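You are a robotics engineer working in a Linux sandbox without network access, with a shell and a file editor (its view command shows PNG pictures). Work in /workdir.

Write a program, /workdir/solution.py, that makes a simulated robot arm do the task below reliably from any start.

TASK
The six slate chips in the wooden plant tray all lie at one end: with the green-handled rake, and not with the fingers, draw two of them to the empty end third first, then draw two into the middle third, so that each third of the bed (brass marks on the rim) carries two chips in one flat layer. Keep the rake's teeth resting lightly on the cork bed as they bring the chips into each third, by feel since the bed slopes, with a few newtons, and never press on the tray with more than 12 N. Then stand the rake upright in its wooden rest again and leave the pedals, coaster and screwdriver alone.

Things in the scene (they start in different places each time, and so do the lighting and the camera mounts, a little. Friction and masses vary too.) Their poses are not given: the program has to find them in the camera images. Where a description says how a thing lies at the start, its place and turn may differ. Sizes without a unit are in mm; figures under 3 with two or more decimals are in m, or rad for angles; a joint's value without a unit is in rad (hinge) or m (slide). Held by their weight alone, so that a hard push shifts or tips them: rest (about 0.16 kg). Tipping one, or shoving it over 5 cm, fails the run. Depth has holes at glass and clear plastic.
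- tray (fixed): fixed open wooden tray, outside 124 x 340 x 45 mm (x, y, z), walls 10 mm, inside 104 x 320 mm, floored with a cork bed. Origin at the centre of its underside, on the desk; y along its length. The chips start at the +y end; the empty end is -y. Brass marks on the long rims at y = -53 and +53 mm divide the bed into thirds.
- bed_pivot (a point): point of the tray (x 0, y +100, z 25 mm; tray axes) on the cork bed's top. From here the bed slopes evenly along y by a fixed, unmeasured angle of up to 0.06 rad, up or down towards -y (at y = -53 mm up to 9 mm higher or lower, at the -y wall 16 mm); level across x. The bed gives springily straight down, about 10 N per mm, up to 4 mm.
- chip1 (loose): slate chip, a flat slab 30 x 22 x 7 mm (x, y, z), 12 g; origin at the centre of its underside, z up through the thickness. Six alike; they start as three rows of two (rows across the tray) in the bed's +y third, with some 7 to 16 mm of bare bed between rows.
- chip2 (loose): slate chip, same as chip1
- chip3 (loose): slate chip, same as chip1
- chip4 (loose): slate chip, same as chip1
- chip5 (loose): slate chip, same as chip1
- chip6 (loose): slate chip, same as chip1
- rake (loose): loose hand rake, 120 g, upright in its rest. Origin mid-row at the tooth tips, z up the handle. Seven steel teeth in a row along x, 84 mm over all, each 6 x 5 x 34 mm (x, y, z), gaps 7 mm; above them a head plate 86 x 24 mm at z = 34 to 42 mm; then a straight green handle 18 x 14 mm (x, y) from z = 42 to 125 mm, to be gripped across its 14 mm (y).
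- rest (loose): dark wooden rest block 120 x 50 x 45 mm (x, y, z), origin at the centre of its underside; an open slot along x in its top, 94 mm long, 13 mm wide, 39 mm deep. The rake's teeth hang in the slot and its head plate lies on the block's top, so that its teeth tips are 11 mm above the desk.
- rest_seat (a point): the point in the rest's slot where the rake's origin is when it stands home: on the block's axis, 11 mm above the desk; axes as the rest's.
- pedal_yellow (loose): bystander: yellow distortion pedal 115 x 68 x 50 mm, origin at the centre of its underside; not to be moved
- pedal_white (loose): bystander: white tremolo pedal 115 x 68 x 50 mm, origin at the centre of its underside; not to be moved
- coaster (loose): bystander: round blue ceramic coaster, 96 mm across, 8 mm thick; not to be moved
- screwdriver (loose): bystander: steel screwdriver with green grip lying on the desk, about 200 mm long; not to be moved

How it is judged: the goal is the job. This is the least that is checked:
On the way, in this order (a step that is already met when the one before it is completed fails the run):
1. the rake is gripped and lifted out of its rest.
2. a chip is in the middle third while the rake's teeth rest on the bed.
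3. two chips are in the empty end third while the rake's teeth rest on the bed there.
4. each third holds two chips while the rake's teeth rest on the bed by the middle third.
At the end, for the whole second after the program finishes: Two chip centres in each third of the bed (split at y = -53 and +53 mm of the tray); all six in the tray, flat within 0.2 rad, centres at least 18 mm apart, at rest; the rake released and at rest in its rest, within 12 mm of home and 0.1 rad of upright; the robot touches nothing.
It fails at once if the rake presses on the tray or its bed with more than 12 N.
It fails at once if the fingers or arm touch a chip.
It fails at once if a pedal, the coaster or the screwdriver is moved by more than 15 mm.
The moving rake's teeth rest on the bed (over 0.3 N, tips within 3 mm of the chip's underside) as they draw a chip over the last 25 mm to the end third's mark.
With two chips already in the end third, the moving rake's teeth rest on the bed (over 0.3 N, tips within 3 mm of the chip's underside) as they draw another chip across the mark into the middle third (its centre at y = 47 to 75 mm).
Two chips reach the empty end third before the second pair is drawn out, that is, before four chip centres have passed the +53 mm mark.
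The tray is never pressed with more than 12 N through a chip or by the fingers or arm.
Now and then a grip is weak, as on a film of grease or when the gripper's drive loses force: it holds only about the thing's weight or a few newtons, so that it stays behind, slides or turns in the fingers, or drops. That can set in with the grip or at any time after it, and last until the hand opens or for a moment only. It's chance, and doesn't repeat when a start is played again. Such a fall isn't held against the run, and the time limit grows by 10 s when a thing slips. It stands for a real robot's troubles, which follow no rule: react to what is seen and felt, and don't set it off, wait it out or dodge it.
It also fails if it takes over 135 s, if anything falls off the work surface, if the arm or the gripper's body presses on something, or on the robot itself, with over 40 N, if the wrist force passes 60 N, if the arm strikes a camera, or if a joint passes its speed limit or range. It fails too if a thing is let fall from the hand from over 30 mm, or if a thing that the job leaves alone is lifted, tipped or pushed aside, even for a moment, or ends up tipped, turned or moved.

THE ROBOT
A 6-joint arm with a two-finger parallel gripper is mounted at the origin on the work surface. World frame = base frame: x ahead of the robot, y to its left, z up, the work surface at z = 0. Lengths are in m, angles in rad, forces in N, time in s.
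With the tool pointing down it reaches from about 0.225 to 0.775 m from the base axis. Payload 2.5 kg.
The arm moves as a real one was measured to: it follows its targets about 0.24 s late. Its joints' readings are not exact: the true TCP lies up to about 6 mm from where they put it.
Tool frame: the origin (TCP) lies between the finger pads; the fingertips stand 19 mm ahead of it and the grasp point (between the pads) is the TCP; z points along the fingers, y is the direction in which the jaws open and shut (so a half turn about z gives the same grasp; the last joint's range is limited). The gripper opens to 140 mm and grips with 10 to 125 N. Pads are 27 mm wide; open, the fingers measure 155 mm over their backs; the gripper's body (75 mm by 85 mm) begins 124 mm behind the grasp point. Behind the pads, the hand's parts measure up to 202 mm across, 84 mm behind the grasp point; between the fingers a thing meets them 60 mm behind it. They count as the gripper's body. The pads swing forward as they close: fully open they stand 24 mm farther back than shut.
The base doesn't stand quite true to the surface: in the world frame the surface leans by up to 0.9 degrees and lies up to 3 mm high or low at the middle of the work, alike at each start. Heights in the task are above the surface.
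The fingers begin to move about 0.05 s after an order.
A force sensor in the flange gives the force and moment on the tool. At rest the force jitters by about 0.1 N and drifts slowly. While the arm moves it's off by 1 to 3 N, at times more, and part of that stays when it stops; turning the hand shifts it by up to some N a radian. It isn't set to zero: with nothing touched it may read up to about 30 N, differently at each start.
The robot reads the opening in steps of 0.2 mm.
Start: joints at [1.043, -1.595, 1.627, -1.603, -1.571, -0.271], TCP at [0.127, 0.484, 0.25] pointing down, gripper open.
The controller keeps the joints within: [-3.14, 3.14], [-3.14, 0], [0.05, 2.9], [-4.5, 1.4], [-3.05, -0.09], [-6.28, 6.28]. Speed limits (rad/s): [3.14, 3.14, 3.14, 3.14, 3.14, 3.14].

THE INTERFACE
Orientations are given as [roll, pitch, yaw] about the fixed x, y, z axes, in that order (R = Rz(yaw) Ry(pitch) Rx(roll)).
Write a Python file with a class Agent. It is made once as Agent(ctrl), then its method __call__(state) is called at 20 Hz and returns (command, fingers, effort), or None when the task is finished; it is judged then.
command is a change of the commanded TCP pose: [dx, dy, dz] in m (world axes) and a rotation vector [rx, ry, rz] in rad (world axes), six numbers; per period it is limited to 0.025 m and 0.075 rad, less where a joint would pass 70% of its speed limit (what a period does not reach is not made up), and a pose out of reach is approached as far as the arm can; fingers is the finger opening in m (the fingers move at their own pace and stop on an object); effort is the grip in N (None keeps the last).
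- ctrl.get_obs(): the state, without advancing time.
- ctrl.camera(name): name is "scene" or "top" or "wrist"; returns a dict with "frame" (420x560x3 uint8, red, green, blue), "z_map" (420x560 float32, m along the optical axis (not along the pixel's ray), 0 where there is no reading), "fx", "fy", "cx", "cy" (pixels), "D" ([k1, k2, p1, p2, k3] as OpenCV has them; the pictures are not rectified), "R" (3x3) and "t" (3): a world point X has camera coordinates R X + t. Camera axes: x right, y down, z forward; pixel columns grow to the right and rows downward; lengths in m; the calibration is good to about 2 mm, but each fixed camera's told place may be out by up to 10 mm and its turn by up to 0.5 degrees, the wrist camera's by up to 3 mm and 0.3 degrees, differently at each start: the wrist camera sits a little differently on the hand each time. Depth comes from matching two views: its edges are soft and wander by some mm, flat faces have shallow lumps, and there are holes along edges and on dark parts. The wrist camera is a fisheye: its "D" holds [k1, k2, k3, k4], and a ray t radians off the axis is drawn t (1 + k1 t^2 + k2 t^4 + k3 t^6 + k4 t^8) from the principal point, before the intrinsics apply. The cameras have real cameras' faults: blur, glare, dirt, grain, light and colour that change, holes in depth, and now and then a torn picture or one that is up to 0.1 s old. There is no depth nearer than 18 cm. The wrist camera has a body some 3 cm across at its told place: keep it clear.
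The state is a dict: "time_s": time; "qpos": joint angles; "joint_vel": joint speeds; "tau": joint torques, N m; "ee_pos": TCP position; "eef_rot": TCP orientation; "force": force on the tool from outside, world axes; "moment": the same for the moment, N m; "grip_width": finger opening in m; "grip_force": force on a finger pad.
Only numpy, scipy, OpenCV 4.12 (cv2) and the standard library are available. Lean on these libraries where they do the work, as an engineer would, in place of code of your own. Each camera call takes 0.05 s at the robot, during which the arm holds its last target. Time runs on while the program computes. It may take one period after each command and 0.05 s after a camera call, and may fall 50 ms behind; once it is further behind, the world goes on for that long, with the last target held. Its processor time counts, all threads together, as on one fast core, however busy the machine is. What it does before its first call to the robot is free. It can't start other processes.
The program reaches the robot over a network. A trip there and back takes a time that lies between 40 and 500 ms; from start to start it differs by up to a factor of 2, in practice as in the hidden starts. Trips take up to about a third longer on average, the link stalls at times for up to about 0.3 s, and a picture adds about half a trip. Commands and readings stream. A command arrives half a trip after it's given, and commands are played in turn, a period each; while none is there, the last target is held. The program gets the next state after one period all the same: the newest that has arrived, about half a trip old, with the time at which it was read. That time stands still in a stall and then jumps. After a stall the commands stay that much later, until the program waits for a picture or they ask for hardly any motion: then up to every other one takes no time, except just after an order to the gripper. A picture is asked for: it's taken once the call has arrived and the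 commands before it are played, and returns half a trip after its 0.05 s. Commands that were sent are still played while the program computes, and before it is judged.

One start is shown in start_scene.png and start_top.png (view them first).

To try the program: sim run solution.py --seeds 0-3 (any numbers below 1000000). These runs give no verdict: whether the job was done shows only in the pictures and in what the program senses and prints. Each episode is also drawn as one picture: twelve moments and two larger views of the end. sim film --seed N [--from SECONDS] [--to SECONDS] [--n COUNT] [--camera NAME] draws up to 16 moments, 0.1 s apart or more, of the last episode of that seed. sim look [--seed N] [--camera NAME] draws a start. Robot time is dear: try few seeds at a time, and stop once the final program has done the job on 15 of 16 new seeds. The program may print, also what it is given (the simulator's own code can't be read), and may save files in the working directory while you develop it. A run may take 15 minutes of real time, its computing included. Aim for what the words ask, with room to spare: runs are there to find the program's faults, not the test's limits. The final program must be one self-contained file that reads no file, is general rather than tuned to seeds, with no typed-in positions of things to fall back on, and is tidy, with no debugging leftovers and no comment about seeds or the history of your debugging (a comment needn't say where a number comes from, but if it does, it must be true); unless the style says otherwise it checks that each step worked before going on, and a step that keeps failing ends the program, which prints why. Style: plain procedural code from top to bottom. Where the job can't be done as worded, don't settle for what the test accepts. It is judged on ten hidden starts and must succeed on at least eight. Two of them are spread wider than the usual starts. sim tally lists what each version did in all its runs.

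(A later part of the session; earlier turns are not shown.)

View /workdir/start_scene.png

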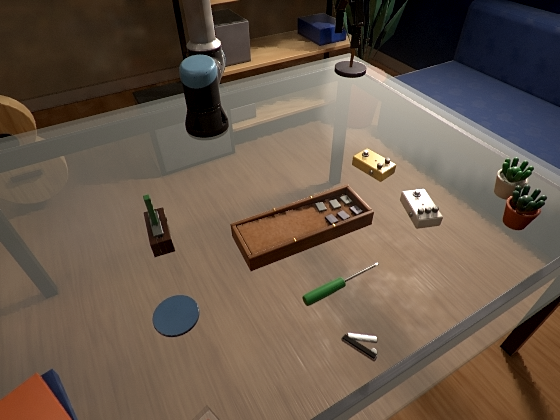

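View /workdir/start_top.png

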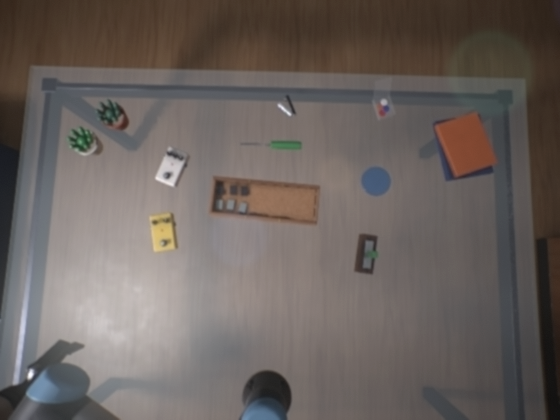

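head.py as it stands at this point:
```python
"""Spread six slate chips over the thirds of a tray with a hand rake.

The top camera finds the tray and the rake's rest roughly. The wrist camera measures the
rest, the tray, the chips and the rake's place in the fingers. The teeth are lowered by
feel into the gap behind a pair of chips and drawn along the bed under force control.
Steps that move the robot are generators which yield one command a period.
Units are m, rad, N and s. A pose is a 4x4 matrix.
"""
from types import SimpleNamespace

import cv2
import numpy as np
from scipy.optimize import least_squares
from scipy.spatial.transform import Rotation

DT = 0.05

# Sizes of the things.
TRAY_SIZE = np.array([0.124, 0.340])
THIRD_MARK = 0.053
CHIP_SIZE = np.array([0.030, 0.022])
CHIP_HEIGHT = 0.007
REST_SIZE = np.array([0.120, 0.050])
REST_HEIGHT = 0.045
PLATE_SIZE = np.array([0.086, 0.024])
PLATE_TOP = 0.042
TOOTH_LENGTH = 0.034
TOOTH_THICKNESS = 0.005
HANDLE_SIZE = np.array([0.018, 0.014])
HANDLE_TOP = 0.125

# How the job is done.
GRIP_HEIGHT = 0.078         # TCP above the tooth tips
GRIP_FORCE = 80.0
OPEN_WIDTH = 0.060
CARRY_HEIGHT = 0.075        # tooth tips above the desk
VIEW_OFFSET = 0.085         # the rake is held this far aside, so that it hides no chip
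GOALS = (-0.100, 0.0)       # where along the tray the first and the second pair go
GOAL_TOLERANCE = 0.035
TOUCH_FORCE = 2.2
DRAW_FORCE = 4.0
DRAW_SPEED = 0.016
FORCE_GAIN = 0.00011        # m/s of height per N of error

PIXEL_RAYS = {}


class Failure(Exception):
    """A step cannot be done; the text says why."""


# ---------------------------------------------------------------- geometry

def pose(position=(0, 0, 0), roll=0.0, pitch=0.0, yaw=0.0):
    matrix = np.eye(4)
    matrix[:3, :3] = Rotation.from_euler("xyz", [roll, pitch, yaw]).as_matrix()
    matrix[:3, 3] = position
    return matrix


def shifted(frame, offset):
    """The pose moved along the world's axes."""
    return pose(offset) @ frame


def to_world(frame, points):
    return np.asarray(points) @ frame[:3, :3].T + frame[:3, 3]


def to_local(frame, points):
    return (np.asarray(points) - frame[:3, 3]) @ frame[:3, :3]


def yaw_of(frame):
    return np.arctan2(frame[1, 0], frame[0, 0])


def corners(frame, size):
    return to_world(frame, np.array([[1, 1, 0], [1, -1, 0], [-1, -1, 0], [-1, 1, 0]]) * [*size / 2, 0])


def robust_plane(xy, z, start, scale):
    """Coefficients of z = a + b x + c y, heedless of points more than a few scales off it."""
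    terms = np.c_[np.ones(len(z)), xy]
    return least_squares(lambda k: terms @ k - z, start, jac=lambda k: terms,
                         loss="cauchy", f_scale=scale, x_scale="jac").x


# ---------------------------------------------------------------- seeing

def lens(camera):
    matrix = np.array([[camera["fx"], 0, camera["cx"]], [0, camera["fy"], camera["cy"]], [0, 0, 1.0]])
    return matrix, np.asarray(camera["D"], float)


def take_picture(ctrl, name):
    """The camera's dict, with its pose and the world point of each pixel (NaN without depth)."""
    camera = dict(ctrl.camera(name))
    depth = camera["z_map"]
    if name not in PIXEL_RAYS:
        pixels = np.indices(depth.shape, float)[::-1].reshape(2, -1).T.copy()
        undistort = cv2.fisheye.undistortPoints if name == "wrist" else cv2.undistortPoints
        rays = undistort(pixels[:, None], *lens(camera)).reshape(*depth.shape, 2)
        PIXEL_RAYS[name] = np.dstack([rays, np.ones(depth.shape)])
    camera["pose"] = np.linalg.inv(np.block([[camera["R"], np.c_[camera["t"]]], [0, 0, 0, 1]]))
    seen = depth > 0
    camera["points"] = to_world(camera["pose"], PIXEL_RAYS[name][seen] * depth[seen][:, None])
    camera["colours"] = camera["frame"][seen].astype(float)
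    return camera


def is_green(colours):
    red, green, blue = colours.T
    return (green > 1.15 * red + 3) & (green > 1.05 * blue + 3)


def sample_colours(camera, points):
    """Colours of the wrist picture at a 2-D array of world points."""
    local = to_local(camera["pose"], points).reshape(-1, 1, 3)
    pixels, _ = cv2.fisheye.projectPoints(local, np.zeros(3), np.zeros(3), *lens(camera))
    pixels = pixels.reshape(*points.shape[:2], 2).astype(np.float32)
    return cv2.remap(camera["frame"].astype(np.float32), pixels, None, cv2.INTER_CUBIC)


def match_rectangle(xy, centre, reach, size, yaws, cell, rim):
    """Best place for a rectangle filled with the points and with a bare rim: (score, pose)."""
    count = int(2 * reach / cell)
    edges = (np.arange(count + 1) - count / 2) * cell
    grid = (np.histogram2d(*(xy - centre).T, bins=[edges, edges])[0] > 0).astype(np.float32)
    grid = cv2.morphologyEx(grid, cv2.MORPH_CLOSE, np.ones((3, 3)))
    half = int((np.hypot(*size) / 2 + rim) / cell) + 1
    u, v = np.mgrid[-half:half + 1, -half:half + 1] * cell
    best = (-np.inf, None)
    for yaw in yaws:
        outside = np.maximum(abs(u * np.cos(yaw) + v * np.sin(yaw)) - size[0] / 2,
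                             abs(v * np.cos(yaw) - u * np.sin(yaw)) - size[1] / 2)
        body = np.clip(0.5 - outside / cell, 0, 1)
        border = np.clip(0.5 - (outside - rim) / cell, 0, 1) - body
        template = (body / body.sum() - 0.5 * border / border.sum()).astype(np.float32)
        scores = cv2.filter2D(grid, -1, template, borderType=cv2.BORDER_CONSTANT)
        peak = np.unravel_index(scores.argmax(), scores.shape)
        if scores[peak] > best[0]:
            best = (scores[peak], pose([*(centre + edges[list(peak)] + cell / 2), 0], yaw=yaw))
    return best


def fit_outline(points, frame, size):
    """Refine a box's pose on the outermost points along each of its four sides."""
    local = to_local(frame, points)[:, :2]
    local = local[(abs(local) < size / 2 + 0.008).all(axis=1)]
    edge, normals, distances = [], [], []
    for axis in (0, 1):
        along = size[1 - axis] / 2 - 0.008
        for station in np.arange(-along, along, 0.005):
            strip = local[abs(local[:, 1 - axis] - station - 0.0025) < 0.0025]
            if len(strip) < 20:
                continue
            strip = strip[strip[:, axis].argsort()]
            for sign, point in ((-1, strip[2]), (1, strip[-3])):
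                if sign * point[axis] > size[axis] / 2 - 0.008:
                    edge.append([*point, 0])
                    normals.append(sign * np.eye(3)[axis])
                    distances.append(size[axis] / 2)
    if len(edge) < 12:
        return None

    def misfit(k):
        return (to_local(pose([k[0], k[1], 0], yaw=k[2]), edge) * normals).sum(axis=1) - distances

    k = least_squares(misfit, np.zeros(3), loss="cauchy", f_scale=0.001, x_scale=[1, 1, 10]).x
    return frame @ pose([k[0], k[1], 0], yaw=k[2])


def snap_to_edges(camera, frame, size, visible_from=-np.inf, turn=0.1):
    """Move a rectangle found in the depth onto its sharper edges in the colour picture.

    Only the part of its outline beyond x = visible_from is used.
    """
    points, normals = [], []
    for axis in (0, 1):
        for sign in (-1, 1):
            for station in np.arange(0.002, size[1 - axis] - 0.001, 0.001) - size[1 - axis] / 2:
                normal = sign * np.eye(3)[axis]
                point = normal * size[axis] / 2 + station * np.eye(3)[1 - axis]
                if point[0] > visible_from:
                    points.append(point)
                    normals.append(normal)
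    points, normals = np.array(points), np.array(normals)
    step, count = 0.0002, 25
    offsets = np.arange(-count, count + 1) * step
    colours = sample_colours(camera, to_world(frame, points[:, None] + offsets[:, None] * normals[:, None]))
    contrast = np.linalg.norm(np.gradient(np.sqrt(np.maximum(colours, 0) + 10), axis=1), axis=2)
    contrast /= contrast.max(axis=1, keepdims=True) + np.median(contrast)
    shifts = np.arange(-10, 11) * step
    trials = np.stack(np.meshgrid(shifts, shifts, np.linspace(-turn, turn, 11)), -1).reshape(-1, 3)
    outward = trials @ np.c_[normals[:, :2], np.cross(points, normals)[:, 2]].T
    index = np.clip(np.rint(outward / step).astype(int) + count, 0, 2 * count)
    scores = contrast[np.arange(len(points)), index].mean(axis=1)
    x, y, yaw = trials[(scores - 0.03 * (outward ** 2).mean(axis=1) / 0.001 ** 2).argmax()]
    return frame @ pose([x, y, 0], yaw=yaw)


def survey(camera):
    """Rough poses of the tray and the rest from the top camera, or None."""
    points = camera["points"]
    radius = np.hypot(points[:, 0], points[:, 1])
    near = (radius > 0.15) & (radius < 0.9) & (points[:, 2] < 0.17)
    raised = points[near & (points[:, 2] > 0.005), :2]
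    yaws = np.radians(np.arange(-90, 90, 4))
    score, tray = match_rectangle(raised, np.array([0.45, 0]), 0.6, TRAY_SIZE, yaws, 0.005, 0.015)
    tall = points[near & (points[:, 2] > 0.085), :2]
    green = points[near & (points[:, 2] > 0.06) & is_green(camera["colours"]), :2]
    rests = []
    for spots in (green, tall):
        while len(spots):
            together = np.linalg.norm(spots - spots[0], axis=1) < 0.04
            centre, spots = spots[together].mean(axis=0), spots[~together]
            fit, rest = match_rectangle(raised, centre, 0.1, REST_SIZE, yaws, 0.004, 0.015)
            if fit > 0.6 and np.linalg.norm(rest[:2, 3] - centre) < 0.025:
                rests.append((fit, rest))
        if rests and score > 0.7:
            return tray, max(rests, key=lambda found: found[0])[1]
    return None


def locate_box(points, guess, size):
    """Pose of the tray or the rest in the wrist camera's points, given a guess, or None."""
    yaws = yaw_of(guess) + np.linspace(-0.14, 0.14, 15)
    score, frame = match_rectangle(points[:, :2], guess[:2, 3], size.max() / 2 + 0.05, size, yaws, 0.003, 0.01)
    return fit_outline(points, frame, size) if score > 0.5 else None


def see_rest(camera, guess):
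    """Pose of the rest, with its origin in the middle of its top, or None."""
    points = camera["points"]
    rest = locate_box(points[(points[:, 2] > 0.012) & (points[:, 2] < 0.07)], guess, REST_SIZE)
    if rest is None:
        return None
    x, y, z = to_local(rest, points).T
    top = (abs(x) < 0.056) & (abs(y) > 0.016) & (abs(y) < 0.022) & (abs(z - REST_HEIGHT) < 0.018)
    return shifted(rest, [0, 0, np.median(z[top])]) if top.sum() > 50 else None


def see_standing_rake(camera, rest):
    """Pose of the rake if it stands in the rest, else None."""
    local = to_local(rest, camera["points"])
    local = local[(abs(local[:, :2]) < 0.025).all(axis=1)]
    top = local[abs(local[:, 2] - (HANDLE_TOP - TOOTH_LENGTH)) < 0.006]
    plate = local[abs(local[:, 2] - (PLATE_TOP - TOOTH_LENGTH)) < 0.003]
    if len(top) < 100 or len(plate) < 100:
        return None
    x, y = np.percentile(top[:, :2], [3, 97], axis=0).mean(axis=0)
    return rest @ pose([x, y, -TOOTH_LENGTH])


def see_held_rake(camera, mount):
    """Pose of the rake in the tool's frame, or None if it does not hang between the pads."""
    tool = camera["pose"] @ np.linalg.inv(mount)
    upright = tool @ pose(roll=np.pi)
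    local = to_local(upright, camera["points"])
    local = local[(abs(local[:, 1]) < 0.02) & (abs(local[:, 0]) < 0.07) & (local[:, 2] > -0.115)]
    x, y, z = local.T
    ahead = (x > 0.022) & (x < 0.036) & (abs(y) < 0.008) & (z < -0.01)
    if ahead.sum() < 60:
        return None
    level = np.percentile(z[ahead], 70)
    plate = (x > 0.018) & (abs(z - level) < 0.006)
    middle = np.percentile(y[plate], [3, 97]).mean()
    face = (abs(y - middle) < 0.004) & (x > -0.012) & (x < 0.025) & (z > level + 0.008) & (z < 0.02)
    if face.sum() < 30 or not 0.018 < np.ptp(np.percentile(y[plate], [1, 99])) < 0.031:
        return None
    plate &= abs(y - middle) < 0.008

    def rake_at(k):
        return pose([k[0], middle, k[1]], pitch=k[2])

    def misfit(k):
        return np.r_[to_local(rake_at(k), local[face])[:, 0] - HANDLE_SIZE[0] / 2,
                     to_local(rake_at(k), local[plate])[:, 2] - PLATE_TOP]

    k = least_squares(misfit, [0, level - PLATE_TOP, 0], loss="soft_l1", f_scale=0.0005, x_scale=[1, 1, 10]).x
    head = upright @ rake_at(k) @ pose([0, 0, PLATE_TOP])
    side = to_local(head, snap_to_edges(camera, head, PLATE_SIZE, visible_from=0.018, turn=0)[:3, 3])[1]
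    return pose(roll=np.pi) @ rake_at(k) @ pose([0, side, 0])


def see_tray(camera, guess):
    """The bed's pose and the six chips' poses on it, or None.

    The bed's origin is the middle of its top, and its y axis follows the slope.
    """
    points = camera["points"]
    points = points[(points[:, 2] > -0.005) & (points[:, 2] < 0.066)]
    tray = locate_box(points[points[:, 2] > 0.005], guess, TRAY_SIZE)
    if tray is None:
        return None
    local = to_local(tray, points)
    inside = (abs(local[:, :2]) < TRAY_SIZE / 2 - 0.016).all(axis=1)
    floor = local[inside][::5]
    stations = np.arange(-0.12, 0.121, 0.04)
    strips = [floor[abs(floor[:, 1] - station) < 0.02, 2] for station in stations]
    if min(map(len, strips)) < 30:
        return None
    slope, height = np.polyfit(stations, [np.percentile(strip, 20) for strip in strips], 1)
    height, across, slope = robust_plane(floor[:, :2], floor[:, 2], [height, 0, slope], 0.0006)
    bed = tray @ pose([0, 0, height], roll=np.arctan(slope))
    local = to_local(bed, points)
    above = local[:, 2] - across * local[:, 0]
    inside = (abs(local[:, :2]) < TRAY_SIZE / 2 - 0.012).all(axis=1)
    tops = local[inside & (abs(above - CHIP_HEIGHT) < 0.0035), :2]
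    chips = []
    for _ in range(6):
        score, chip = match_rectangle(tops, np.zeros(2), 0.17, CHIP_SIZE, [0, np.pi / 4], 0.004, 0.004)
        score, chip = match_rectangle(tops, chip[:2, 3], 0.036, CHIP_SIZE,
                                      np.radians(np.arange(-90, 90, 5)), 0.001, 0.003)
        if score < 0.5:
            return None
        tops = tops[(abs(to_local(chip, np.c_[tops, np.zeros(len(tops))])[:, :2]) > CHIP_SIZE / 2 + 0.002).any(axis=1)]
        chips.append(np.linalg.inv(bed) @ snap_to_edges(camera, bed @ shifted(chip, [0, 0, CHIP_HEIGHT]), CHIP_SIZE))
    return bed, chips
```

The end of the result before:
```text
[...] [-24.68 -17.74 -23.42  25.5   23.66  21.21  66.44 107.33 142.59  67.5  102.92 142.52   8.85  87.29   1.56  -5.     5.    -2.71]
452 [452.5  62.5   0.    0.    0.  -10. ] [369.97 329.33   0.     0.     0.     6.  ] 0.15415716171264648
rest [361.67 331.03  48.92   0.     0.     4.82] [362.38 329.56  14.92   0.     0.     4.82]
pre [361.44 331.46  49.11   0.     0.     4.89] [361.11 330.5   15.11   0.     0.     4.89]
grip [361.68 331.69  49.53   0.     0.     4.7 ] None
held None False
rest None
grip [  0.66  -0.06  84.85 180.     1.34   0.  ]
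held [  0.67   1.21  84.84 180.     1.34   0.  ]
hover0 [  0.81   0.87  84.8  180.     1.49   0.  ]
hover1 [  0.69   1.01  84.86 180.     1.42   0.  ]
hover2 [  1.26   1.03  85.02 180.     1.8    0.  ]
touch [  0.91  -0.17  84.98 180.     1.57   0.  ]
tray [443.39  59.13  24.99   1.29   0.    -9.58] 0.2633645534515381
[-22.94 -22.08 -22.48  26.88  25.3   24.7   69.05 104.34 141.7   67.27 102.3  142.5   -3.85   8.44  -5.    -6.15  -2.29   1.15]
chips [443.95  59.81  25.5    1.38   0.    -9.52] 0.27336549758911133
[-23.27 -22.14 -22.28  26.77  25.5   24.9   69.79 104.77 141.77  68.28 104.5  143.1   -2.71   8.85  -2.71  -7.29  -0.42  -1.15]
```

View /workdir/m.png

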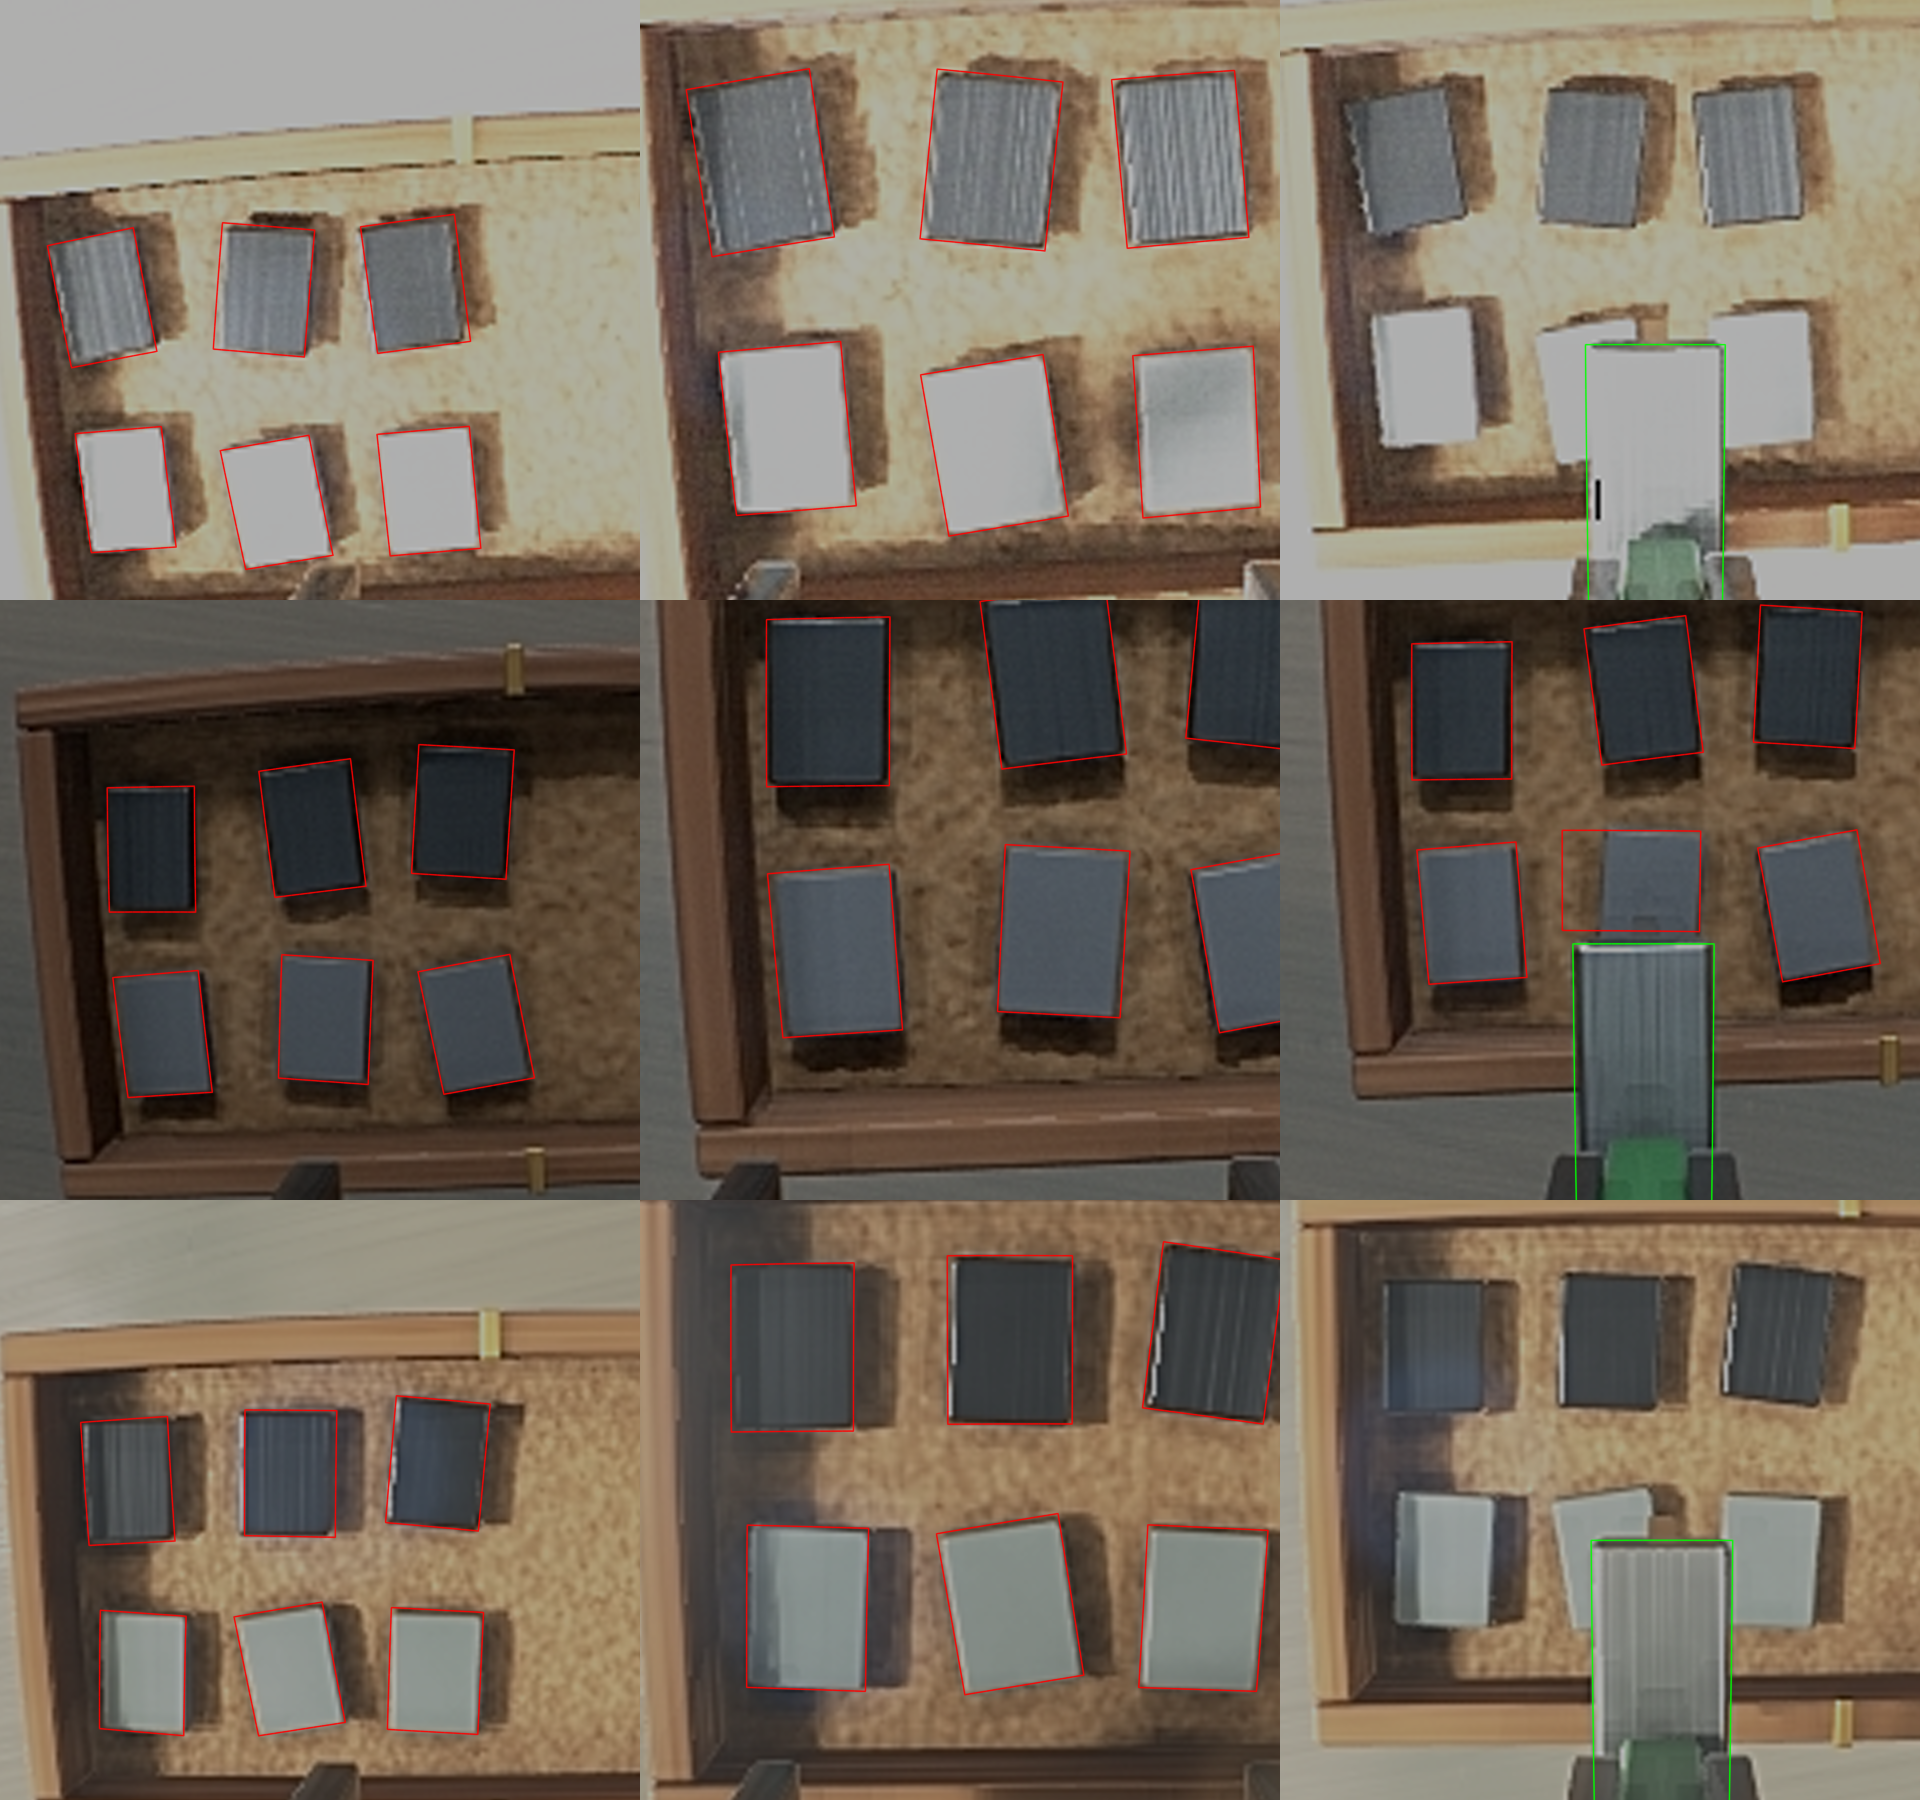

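```bash
cd /workdir; cat > tail.py <<'E'


# ---------------------------------------------------------------- moving and feeling

def step(robot, target):
    """Command one period, and keep the forces of new readings."""
    turn = Rotation.from_matrix(target[:3, :3] @ robot.target[:3, :3].T).as_rotvec()
    command = np.r_[target[:3, 3] - robot.target[:3, 3], turn]
    robot.target = target
    state = yield command, robot.fingers, GRIP_FORCE
    robot.fresh = state["time_s"] > robot.state["time_s"]
    robot.state = state
    if robot.fresh:
        robot.forces.append(state["force"])


def recent_force(robot, count):
    return np.mean(robot.forces[-count:], axis=0)


def wait(robot, seconds):
    for _ in range(round(seconds / DT)):
        yield from step(robot, robot.target)


def move(robot, goal, speed=0.4):
    """Move the TCP smoothly, on an arc around the base."""
    start = robot.target
    ends = np.array([[np.hypot(*p[:2]), np.arctan2(p[1], p[0]), p[2]] for p in (start[:3, 3], goal[:3, 3])])
    turn = Rotation.from_matrix(goal[:3, :3] @ start[:3, :3].T).as_rotvec()
    distance = np.linalg.norm((ends[1] - ends[0]) * [1, ends[:, 0].max(), 1])
    seconds = max(1.5 * distance / speed, np.sqrt(6 * distance / 0.8), 1.3 * np.linalg.norm(turn))
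    for phase in np.linspace(0, 1, int(seconds / DT) + 3)[1:]:
        share = phase ** 2 * (3 - 2 * phase)
        radius, bearing, height = ends[0] + share * (ends[1] - ends[0])
        target = pose([radius * np.cos(bearing), radius * np.sin(bearing), height])
        target[:3, :3] = Rotation.from_rotvec(share * turn).as_matrix() @ start[:3, :3]
        yield from step(robot, target)


def settle(robot):
    """Wait until the readings show the arm standing at its target."""
    track = []
    for _ in range(60):
        yield from step(robot, robot.target)
        if robot.fresh:
            track.append(robot.state["ee_pos"])
        if len(track) > 4 and np.linalg.norm(track[-1] - track[-5]) < 0.00008 \
                and np.linalg.norm(track[-1] - robot.target[:3, 3]) < 0.003:
            return
    raise Failure("the arm does not arrive at its target")


def look(robot):
    """A wrist picture, taken once the arm has caught up."""
    yield from wait(robot, 0.45)
    return take_picture(robot.ctrl, "wrist")


def set_fingers(robot, width):
    """Open or shut the fingers and wait until they have stopped."""
    robot.fingers = width
    for _ in range(50):
        yield from step(robot, robot.target)
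        opening = robot.state["grip_width"]
        if abs(opening - width) < 0.002 or (width == 0 and robot.state["grip_force"] > GRIP_FORCE / 2):
            break
    yield from wait(robot, 0.15)


def tool_for(robot, rake):
    """The TCP pose that puts the held rake at the given pose."""
    return rake @ np.linalg.inv(robot.grip)


def tips(robot):
    """The pose the held rake is commanded to."""
    return robot.target @ robot.grip


def feel_down(robot, lowest, lead):
    """Lower the rake until it bears on something or its tips are at the height `lowest`.

    The target is never more than `lead` below the last reading, which bounds the force
    however late the readings are. Returns (touched, the force reading without contact).
    """
    yield from settle(robot)
    first = len(robot.forces) - 5
    while True:
        zero = np.median(robot.forces[first:][-60:], axis=0)
        room = tips(robot)[2, 3] - lowest
        if recent_force(robot, 2)[2] - zero[2] > TOUCH_FORCE or room < 1e-6:
            yield from settle(robot)
            touched = recent_force(robot, 5)[2] - zero[2] > TOUCH_FORCE
            if touched or room < 1e-6:
                return touched, zero
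        slack = robot.target[2, 3] - (robot.state["ee_pos"][2] - lead)
        yield from step(robot, shifted(robot.target, [0, 0, -np.clip(slack, 0, min(lead / 8, room))]))


# ---------------------------------------------------------------- holding the rake

def grip_pose(rake):
    """The TCP pose for gripping the rake at the given pose."""
    return rake @ pose([0, 0, GRIP_HEIGHT], roll=np.pi)


def check_grip(robot):
    """Measure the rake's pose in the fingers. Returns (picture, whether it has slipped)."""
    for _ in range(3):
        camera = yield from look(robot)
        grip = see_held_rake(camera, robot.mount)
        if grip is not None:
            break
    else:
        raise Dropped("the rake is no longer in the fingers")
    # The pads centre the handle, so an offset along y is the camera's and is the same each time.
    robot.offsets.append(grip[1, 3])
    grip[1, 3] = np.median(robot.offsets)
    turned = abs(grip[0, 2]) > 0.045
    if not turned:
        grip = pose(grip[:3, 3], roll=np.pi)
    slid = robot.seated is not None and abs(grip[2, 3] - robot.seated) > 0.002
    robot.grip = grip
    if robot.seated is None:
        robot.seated = grip[2, 3]
    return camera, turned or slid or robot.state["grip_force"] < GRIP_FORCE / 2


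def close_on_rake(robot):
    """Shut the fingers on the standing rake and note where it sits in them."""
    yield from set_fingers(robot, 0)
    if abs(robot.state["grip_width"] - HANDLE_SIZE[1]) > 0.005:
        raise Dropped("the fingers did not close on the handle")
    robot.seated = None
    yield from check_grip(robot)


def regrip(robot, stand):
    """Stand the rake at the given pose and take it afresh; the loosened pads keep it from toppling."""
    yield from move(robot, tool_for(robot, shifted(stand, [0, 0, 0.003])), speed=0.1)
    yield from feel_down(robot, stand[2, 3] - 0.002, 0.001)
    yield from set_fingers(robot, HANDLE_SIZE[1] + 0.008)
    yield from move(robot, grip_pose(stand), speed=0.1)
    yield from close_on_rake(robot)


def lift_rake(robot, stand):
    """Lift the rake from where it stands, making sure over the first stretch that it comes along."""
    for _ in range(4):
        yield from move(robot, tool_for(robot, shifted(stand, [0, 0, 0.018])), speed=0.08)
        _, slipped = yield from check_grip(robot)
        if not slipped:
            yield from move(robot, shifted(robot.target, [0, 0, CARRY_HEIGHT - tips(robot)[2, 3]]))
            return
        print("The rake slipped in the fingers: gripping it again.")
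        yield from regrip(robot, stand)
    raise Failure("the rake keeps slipping when it is lifted")


def find_standing_rake(robot, rest):
    """Look at the rest from above. Returns the poses of the rest and of the rake in it."""
    above = grip_pose(pose([*rest[:2, 3], 0.110], yaw=yaw_of(rest)))
    yield from move(robot, above)
    for _ in range(3):
        camera = yield from look(robot)
        found = see_rest(camera, rest)
        rake = None if found is None else see_standing_rake(camera, found)
        if rake is not None:
            return found, rake
    raise Dropped("the rake is not seen standing in its rest")


def take_rake(robot, rest):
    """Take the rake out of its rest. Returns the rest's measured pose."""
    robot.fingers = OPEN_WIDTH
    rest, rake = yield from find_standing_rake(robot, rest)
    yield from move(robot, grip_pose(rake), speed=0.2)
    yield from wait(robot, 0.3)
    yield from close_on_rake(robot)
    yield from lift_rake(robot, tips(robot))
    return rest


def stow_rake(robot, rest):
    """Stand the rake in its rest, let go and check it from above."""
    for _ in range(3):
        aside = pose([*rest[:2, 3], CARRY_HEIGHT], yaw=yaw_of(rest)) @ pose([-0.1, 0, 0])
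        yield from move(robot, tool_for(robot, aside))
        camera, _ = yield from check_grip(robot)
        found = see_rest(camera, rest)
        if found is None:
            continue
        rest = found
        top = rest[2, 3]
        yield from move(robot, tool_for(robot, shifted(rest, [0, 0, 0.018])))
        yield from check_grip(robot)
        yield from move(robot, tool_for(robot, shifted(rest, [0, 0, 0.003])))
        blocked, _ = yield from feel_down(robot, top - 0.004, 0.002)
        if blocked:
            yield from move(robot, tool_for(robot, shifted(rest, [0, 0, CARRY_HEIGHT - top])))
            continue
        yield from move(robot, tool_for(robot, shifted(rest, [0, 0, 0.003 - TOOTH_LENGTH])), speed=0.06)
        yield from feel_down(robot, top - TOOTH_LENGTH - 0.006, 0.0012)
        yield from set_fingers(robot, OPEN_WIDTH)
        yield from find_standing_rake(robot, rest)
        return
    raise Failure("the rake does not go into its rest")


# ---------------------------------------------------------------- raking

def inspect_tray(robot, bed, along):
    """Look down on the bed at y = along. Returns the bed, the chips and whether the rake has slipped."""
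    view = pose([*bed[:2, 3], CARRY_HEIGHT], yaw=yaw_of(bed)) @ pose([-VIEW_OFFSET, along, 0])
    for _ in range(3):
        yield from move(robot, tool_for(robot, view))
        camera, slipped = yield from check_grip(robot)
        found = see_tray(camera, bed)
        if found is not None:
            return *found, slipped
        view = view @ pose([-0.012, 0, 0])
    raise Failure("the tray and its six chips are not seen")


def plan_entry(pair, behind, way):
    """Where the teeth fit best behind the pair: (y on the bed, turn of the row)."""
    front = np.vstack([corners(chip, CHIP_SIZE) for chip in pair])
    back = np.vstack([corners(chip, CHIP_SIZE) for chip in behind])
    options = []
    for turn in np.linspace(-0.06, 0.06, 13):
        normal = way * np.array([-np.sin(turn), np.cos(turn), 0])
        start = (front @ normal).max()
        gap = min((back @ normal).min() - start, 0.014)
        options.append((gap - 0.015 * abs(turn), way * (start + gap / 2), turn))
    return max(options)[1:]


def on_bed(bed, along, turn=0.0):
    """The pose of the upright rake with its teeth on the bed at y = along."""
    return pose(to_world(bed, [0, along, 0]), yaw=yaw_of(bed) + turn)


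def draw(robot, bed, end, zero):
    """Slide the teeth along the bed to y = end, holding the force. Returns whether they got there.

    The slope that was seen is fed forward, and the force that is felt corrects the height.
    """
    distance = end - to_local(bed, tips(robot)[:3, 3])[1]
    direction = np.sign(distance) * bed[:3, 1]
    left, speed = abs(distance), 0.0
    while left > 0.0002:
        force = recent_force(robot, 3) - zero
        if np.linalg.norm(force[:2]) > 7 or to_local(bed, tips(robot)[:3, 3])[2] < -0.006:
            return False
        error = force[2] - DRAW_FORCE
        wanted = DRAW_SPEED * np.clip(2.5 - abs(error) / 1.5, 0, 1)
        speed += np.clip(min(wanted, np.sqrt(0.06 * left)) - speed, -0.04 * DT, 0.02 * DT)
        rise = FORCE_GAIN * error * DT if robot.fresh else 0.0
        left -= speed * DT
        yield from step(robot, shifted(robot.target, direction * speed * DT + [0, 0, rise]))
    yield from wait(robot, 0.3)
    return True


def rake_stroke(robot, bed, entry, turn, end):
    """Lower the teeth at y = entry, draw them to y = end and lift the rake. Returns whether they reached the bed."""
    stand = on_bed(bed, entry, turn)
    yield from move(robot, tool_for(robot, shifted(stand, [0, 0, CARRY_HEIGHT - stand[2, 3]])))
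    yield from move(robot, tool_for(robot, shifted(stand, [0, 0, CHIP_HEIGHT + 0.012])))
    yield from check_grip(robot)
    yield from move(robot, tool_for(robot, shifted(stand, [0, 0, CHIP_HEIGHT + 0.003])))
    touched, zero = yield from feel_down(robot, stand[2, 3] - 0.005, 0.001)
    if tips(robot)[2, 3] > stand[2, 3] + CHIP_HEIGHT / 2 - 0.001:
        yield from move(robot, shifted(robot.target, [0, 0, CARRY_HEIGHT - tips(robot)[2, 3]]))
        return False
    if touched:
        yield from draw(robot, bed, end, zero)
        back = np.sign(entry - end) * 0.003 * bed[:3, 1]
        yield from move(robot, shifted(robot.target, back + [0, 0, 0.002]))
    yield from lift_rake(robot, on_bed(bed, to_local(bed, tips(robot)[:3, 3])[1], turn))
    return True


def spread_chips(robot, bed):
    """Draw pairs of chips along the bed until each third holds two."""
    view = 0.0
    bed, chips, slipped = yield from inspect_tray(robot, bed, view)
    way = np.sign(sum(chip[1, 3] for chip in chips))
    misses = 0
    for _ in range(12):
        chips.sort(key=lambda chip: way * chip[1, 3])
        places = way * np.array([chip[1, 3] for chip in chips])
        if slipped:
            print("The rake slipped in the fingers: standing it on bare bed to grip it again.")
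            bounds = np.r_[-TRAY_SIZE[1] / 2, places, TRAY_SIZE[1] / 2]
            widest = np.diff(bounds).argmax()
            stand = on_bed(bed, way * bounds[widest:widest + 2].mean())
            yield from move(robot, tool_for(robot, shifted(stand, [0, 0, CARRY_HEIGHT - stand[2, 3]])))
            yield from regrip(robot, stand)
            yield from lift_rake(robot, stand)
        due = [i for i in (0, 1) if places[2 * i + 1] > GOALS[i] + GOAL_TOLERANCE]
        if not due:
            if list(np.histogram(places, [-1, -THIRD_MARK, THIRD_MARK, 1])[0]) != [2, 2, 2]:
                raise Failure("a chip was drawn too far")
            return
        first = 2 * due[0]
        entry, turn = plan_entry(chips[first:first + 2], chips[first + 2:], way)
        if abs(entry - view) > 0.008:
            view = entry    # a gap is measured best from straight above
        else:
            nudge = way * (0, -0.0012, 0.0012, -0.0022, 0.0022)[misses]
            end = way * (GOALS[due[0]] + (CHIP_SIZE[1] + TOOTH_THICKNESS) / 2)
            if (yield from rake_stroke(robot, bed, entry + nudge, turn, end)):
                misses = 0
                view = plan_entry(chips[2:4], chips[4:], way)[0] if first == 0 else 0.0
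            else:
                print("The teeth came down on a chip: aiming again.")
                misses += 1
                if misses == 5:
                    raise Failure("the teeth do not find the gap behind the chips")
        bed, chips, slipped = yield from inspect_tray(robot, bed, view)
    raise Failure("the chips do not come to lie two in each third")


def do_job(ctrl, state):
    robot = SimpleNamespace(
        ctrl=ctrl, state=state, fresh=True, forces=[state["force"]], fingers=OPEN_WIDTH,
        target=pose(state["ee_pos"], *state["eef_rot"]),
        mount=None,     # the wrist camera's pose in the tool's frame
        grip=None,      # the rake's pose in the tool's frame
        seated=None,    # how far ahead of the TCP the tips were when the fingers shut
        offsets=[])     # the rake's y in the tool's frame, as seen so far
    try:
        robot.mount = np.linalg.inv(robot.target) @ take_picture(ctrl, "wrist")["pose"]
        for name in ("top", "top", "scene"):
            found = survey(take_picture(ctrl, name))
            if found is not None:
                break
        else:
            raise Failure("the tray and the rake are not found")
        tray, rest = found
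        rest = yield from take_rake(robot, rest)
        yield from spread_chips(robot, tray)
        yield from stow_rake(robot, rest)
        print("Done: two chips lie in each third and the rake stands in its rest.")
    except Failure as reason:
        print(f"Stopped: {reason}.")


class Agent:
    def __init__(self, ctrl):
        self.ctrl = ctrl
        self.job = None

    def __call__(self, state):
        try:
            if self.job is None:
                self.job = do_job(self.ctrl, state)
                return next(self.job)
            return self.job.send(state)
        except StopIteration:
            return None
E
python3 - <<'E'
h=open('head.py').read()
h=h.replace('''    """A step cannot be done; the text says why."""
''','''    """A step cannot be done; the text says why."""


class Dropped(Failure):
    """The rake is neither in the fingers nor in its rest."""
''')
open('solution.py','w').write(h+open('tail.py').read())
E
cat > dbg.py <<'E'

# ---- dev instrumentation
import pickle as _pk, builtins as _b
np.set_printoptions(precision=1,suppress=True,linewidth=200)
_D=SimpleNamespace(log=[],pics=[],r=None,phase='',ev=[],pickled=False)
def _s(T): return None if T is None else np.r_[T[:3,3]*1e3,np.degrees(Rotation.from_matrix(T[:3,:3]).as_euler('xyz'))]
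def _t(): return _D.r.state['time_s'] if _D.r else 0
def print(*a): _b.print('%.1f'%_t(),*a)
_step=step
def step(robot,target):
    _D.r=robot
    yield from _step(robot,target)
    s=robot.state
    _D.log.append(np.r_[len(_D.log),s["time_s"],target[:3,3],s["ee_pos"],s["force"],s["moment"],s["grip_width"],s["grip_force"]])
_tp=take_picture
def take_picture(ctrl,name):
    c=_tp(ctrl,name); _D.pics.append(dict({k:v for k,v in c.items() if k not in('points','colours')},name=name,time=ctrl.get_obs()['time_s'])); return c
_shr=see_held_rake
def see_held_rake(c,m):
    g=_shr(c,m); _D.mount=m; _D.ev.append(('grip',_t(),_s(g),len(_D.pics)-1)); return g
_st=see_tray
def see_tray(c,g):
    o=_st(c,g); _D.ev.append(('tray',_t(),o,len(_D.pics)-1,g))
    if o is None: print('no tray')
    else: _D.chips=np.array(sorted([_s(x)[[1,0,5]] for x in o[1]],key=lambda v:v[0]))
    return o
_fd=feel_down
def feel_down(robot,lowest,lead):
    t=_t(); o=yield from _fd(robot,lowest,lead)
    print('feel',o[0],'%.1fs above-lowest %.1f F'%(_t()-t,(tips(robot)[2,3]-lowest)*1e3),recent_force(robot,5)-o[1]); return o
_dr=draw
def draw(robot,bed,end,zero):
    i=len(_D.log); z0=to_local(bed,tips(robot)[:3,3])[2]; o=yield from _dr(robot,bed,end,zero)
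    L=np.array(_D.log[i:]); F=L[:,10]-zero[2]; _D.ev.append(('draw',i,len(_D.log),zero,bed))
    print('draw',o,'Fz',np.percentile(F,[0,50,100]),'dz %.1f slope %.3f'%((to_local(bed,tips(robot)[:3,3])[2]-z0)*1e3,bed[2,1])); return o
_rs=rake_stroke
def rake_stroke(robot,bed,entry,turn,end,*a):
    n=np.array([-np.sin(turn),np.cos(turn),0]); o=[e for e in _D.ev if e[0]=='tray'][-1][2]
    u=np.vstack([corners(c,CHIP_SIZE) for c in o[1]])@n-entry
    print('stroke entry %.1f turn %.2f free'%(entry*1e3,turn),np.array([u[u<0].max(),u[u>0].min()])*1e3)
    return (yield from _rs(robot,bed,entry,turn,end,*a))
_dj=do_job
def do_job(ctrl,state):
    try: yield from _dj(ctrl,state)
    finally:
        print('chips y',getattr(_D,'chips',np.zeros((1,3)))[:,0])
        print('grips',' '.join('%.0f:%s'%(e[1],'None' if e[2] is None else '%.1f/%.1f/%.1f'%tuple(e[2][[1,2,4]])) for e in _D.ev if e[0]=='grip'))
        L=np.array(_D.log); key='%d'%abs(state['force'][0]*1e4); print('file',key)
        _pk.dump((_D.pics,L,_D.ev,getattr(_D,'mount',None)),open('/workdir/d/r_%s.pkl'%key,'wb'))
E
cat > go.sh <<'E'
cd /workdir; cat solution.py dbg.py > dev.py; sim run dev.py --seeds $1
E
time sh go.sh 0-3
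```

```text
seed 0: ran (89.58 s, 1.3 s of it while the program computed)
  peaks (forces smoothed over 0.04 s; joint_speed as a share of its limit): {'wrist_N': 18.27, 'joint_speed': 0.2}
  printed:
    14.1 stroke entry 87.0 turn 0.00 free [-4.1  4.1]
    28.0 feel True 9.9s above-lowest 3.1 F [-1.8 -0.1  6.6]
    39.9 draw True Fz [1.2 2.8 7.3] dz -0.8 slope 0.055
    44.2 stroke entry 125.2 turn -0.02 free [-6.5  6.5]
    57.5 feel True 9.5s above-lowest 3.3 F [-1.8 -0.1  6.4]
    65.3 draw True Fz [2.3 3.7 7.3] dz 0.1 slope 0.056
    79.7 feel False 4.5s above-lowest 0.0 F [ 0.5 -0.3  0.3]
    85.0 feel True 4.5s above-lowest 4.4 F [-4.6 -2.  18. ]
    87.3 Done: two chips lie in each third and the rake stands in its rest.
    87.3 chips y [-95.9 -94.5   2.3   3.9 143.7 145.1]
    87.3 grips 7:0.2/78.9/0.7 9:0.5/78.7/0.1 12:0.2/79.0/0.6 14:0.3/78.8/0.5 17:0.4/78.8/0.4 41:0.8/79.0/0.6 44:0.4/78.9/0.7 47:0.3/78.8/0.4 67:0.4/78.9/0.5 69:0.4/78.8/0.5 72:0.4/78.8/0.4 74:-0.4/78.8/0.4
    87.3 file 29452
seed 1: ran (81.28 s, 1.34 s of it while the program computed)
  peaks (forces smoothed over 0.04 s; joint_speed as a share of its limit): {'wrist_N': 16.02, 'joint_speed': 0.22}
  printed:
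    12.9 stroke entry 84.6 turn 0.01 free [-5.3  5.3]
    24.2 feel True 7.8s above-lowest 3.5 F [-1.2  0.9  5.7]
    36.0 draw True Fz [0.8 2.2 6.2] dz -1.7 slope -0.014
    40.1 stroke entry 122.1 turn 0.00 free [-7.   8.9]
    51.2 feel True 7.6s above-lowest 4.0 F [-1.5  0.   6.4]
    58.9 draw True Fz [1.2 2.7 7.1] dz -0.6 slope -0.014
    72.5 feel False 4.0s above-lowest 0.0 F [0.3 0.3 0.7]
    77.1 feel True 3.8s above-lowest 4.8 F [-3.2 -2.9 15.8]
    79.2 Done: two chips lie in each third and the rake stands in its rest.
    79.2 chips y [-97.8 -97.1   1.7   2.3 143.5 144.1]
    79.2 grips 6:-3.1/78.4/0.6 7:-0.3/78.4/0.6 11:-1.9/78.5/0.8 13:-2.1/78.3/0.7 16:-0.4/78.5/0.8 37:-0.4/78.6/1.0 40:-1.9/78.4/0.5 43:-0.4/78.3/0.4 60:-0.6/78.3/0.4 62:-1.8/78.3/0.5 66:-1.9/78.6/1.1 68:-3.0/78.2/0.4
    79.2 file 4818
seed 2: ran (84.97 s, 1.32 s of it while the program computed)
  peaks (forces smoothed over 0.04 s; joint_speed as a share of its limit): {'wrist_N': 17.17, 'joint_speed': 0.22}
  printed:
    12.8 stroke entry 86.0 turn 0.00 free [-5.2  5.2]
    25.6 feel True 9.1s above-lowest 2.9 F [-1.7 -0.2  6.6]
    38.2 draw True Fz [0.5 2.  7.2] dz -1.9 slope 0.024
    42.3 stroke entry 122.9 turn 0.00 free [-6.  6.]
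    54.6 feel True 8.7s above-lowest 3.2 F [-1.7 -0.8  7. ]
    62.5 draw True Fz [1.2 2.9 7.5] dz -0.4 slope 0.024
    76.0 feel False 4.0s above-lowest 0.0 F [-0.6 -0.8 -0.1]
    80.9 feel True 4.2s above-lowest 4.2 F [-3.8 -2.3 16.8]
    83.0 Done: two chips lie in each third and the rake stands in its rest.
    83.0 chips y [-97.7 -97.4   1.6   1.9 141.1 142.8]
    83.0 grips 6:0.1/78.6/1.7 8:1.0/78.5/1.4 11:0.9/78.3/1.3 13:0.1/78.1/0.9 16:0.9/78.4/1.4 39:0.1/78.2/0.9 42:-0.1/78.4/1.4 45:0.9/78.3/1.1 64:-0.0/78.4/1.2 66:0.1/78.2/0.9 69:0.9/78.3/1.1 71:0.1/78.4/1.1
    83.0 file 2278
seed 3: ran (82.18 s, 1.29 s of it while the program computed)
  peaks (forces smoothed over 0.04 s; joint_speed as a share of its limit): {'wrist_N': 11.23, 'joint_speed': 0.2}
  printed:
    13.6 stroke entry 86.8 turn -0.01 free [-6.2  6.2]
    24.9 feel True 7.8s above-lowest 3.7 F [-1.9  0.5  5.7]
    36.8 draw True Fz [0.9 2.4 6.2] dz -1.6 slope -0.037
    40.8 stroke entry 124.2 turn 0.01 free [-6.  6.]
    52.3 feel True 8.0s above-lowest 3.5 F [-1.5  0.6  5.8]
    60.0 draw True Fz [1.4 3.2 6.6] dz -0.2 slope -0.038
    73.8 feel False 4.0s above-lowest 0.0 F [ 0.3 -1.  -0.3]
    78.1 feel True 3.5s above-lowest 5.1 F [-2.8 -1.7 10.3]
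    80.2 Done: two chips lie in each third and the rake stands in its rest.
    80.2 chips y [-97.4 -96.8   1.9   1.9 142.9 142.9]
    80.2 grips 6:-1.3/78.4/0.3 8:0.1/78.3/0.0 11:-0.4/78.3/0.1 14:-0.4/78.6/0.7 16:0.3/78.3/0.1 38:-1.4/78.4/0.2 41:-0.4/78.4/0.2 43:0.0/78.6/0.6 61:0.4/78.3/0.0 64:-0.4/78.3/0.1 67:-0.4/78.2/-0.2 69:-1.3/78.1/-0.3
    80.2 file 24551
seed 0 drawn, picture: /workdir/pics/film_9_0.png
seed 1 drawn, picture: /workdir/pics/film_9_1.png
seed 2 drawn, picture: /workdir/pics/film_9_2.png
seed 3 drawn, picture: /workdir/pics/film_9_3.png
4 run

real	1m23.480s
user	0m0.025s
sys	0m0.008s
```

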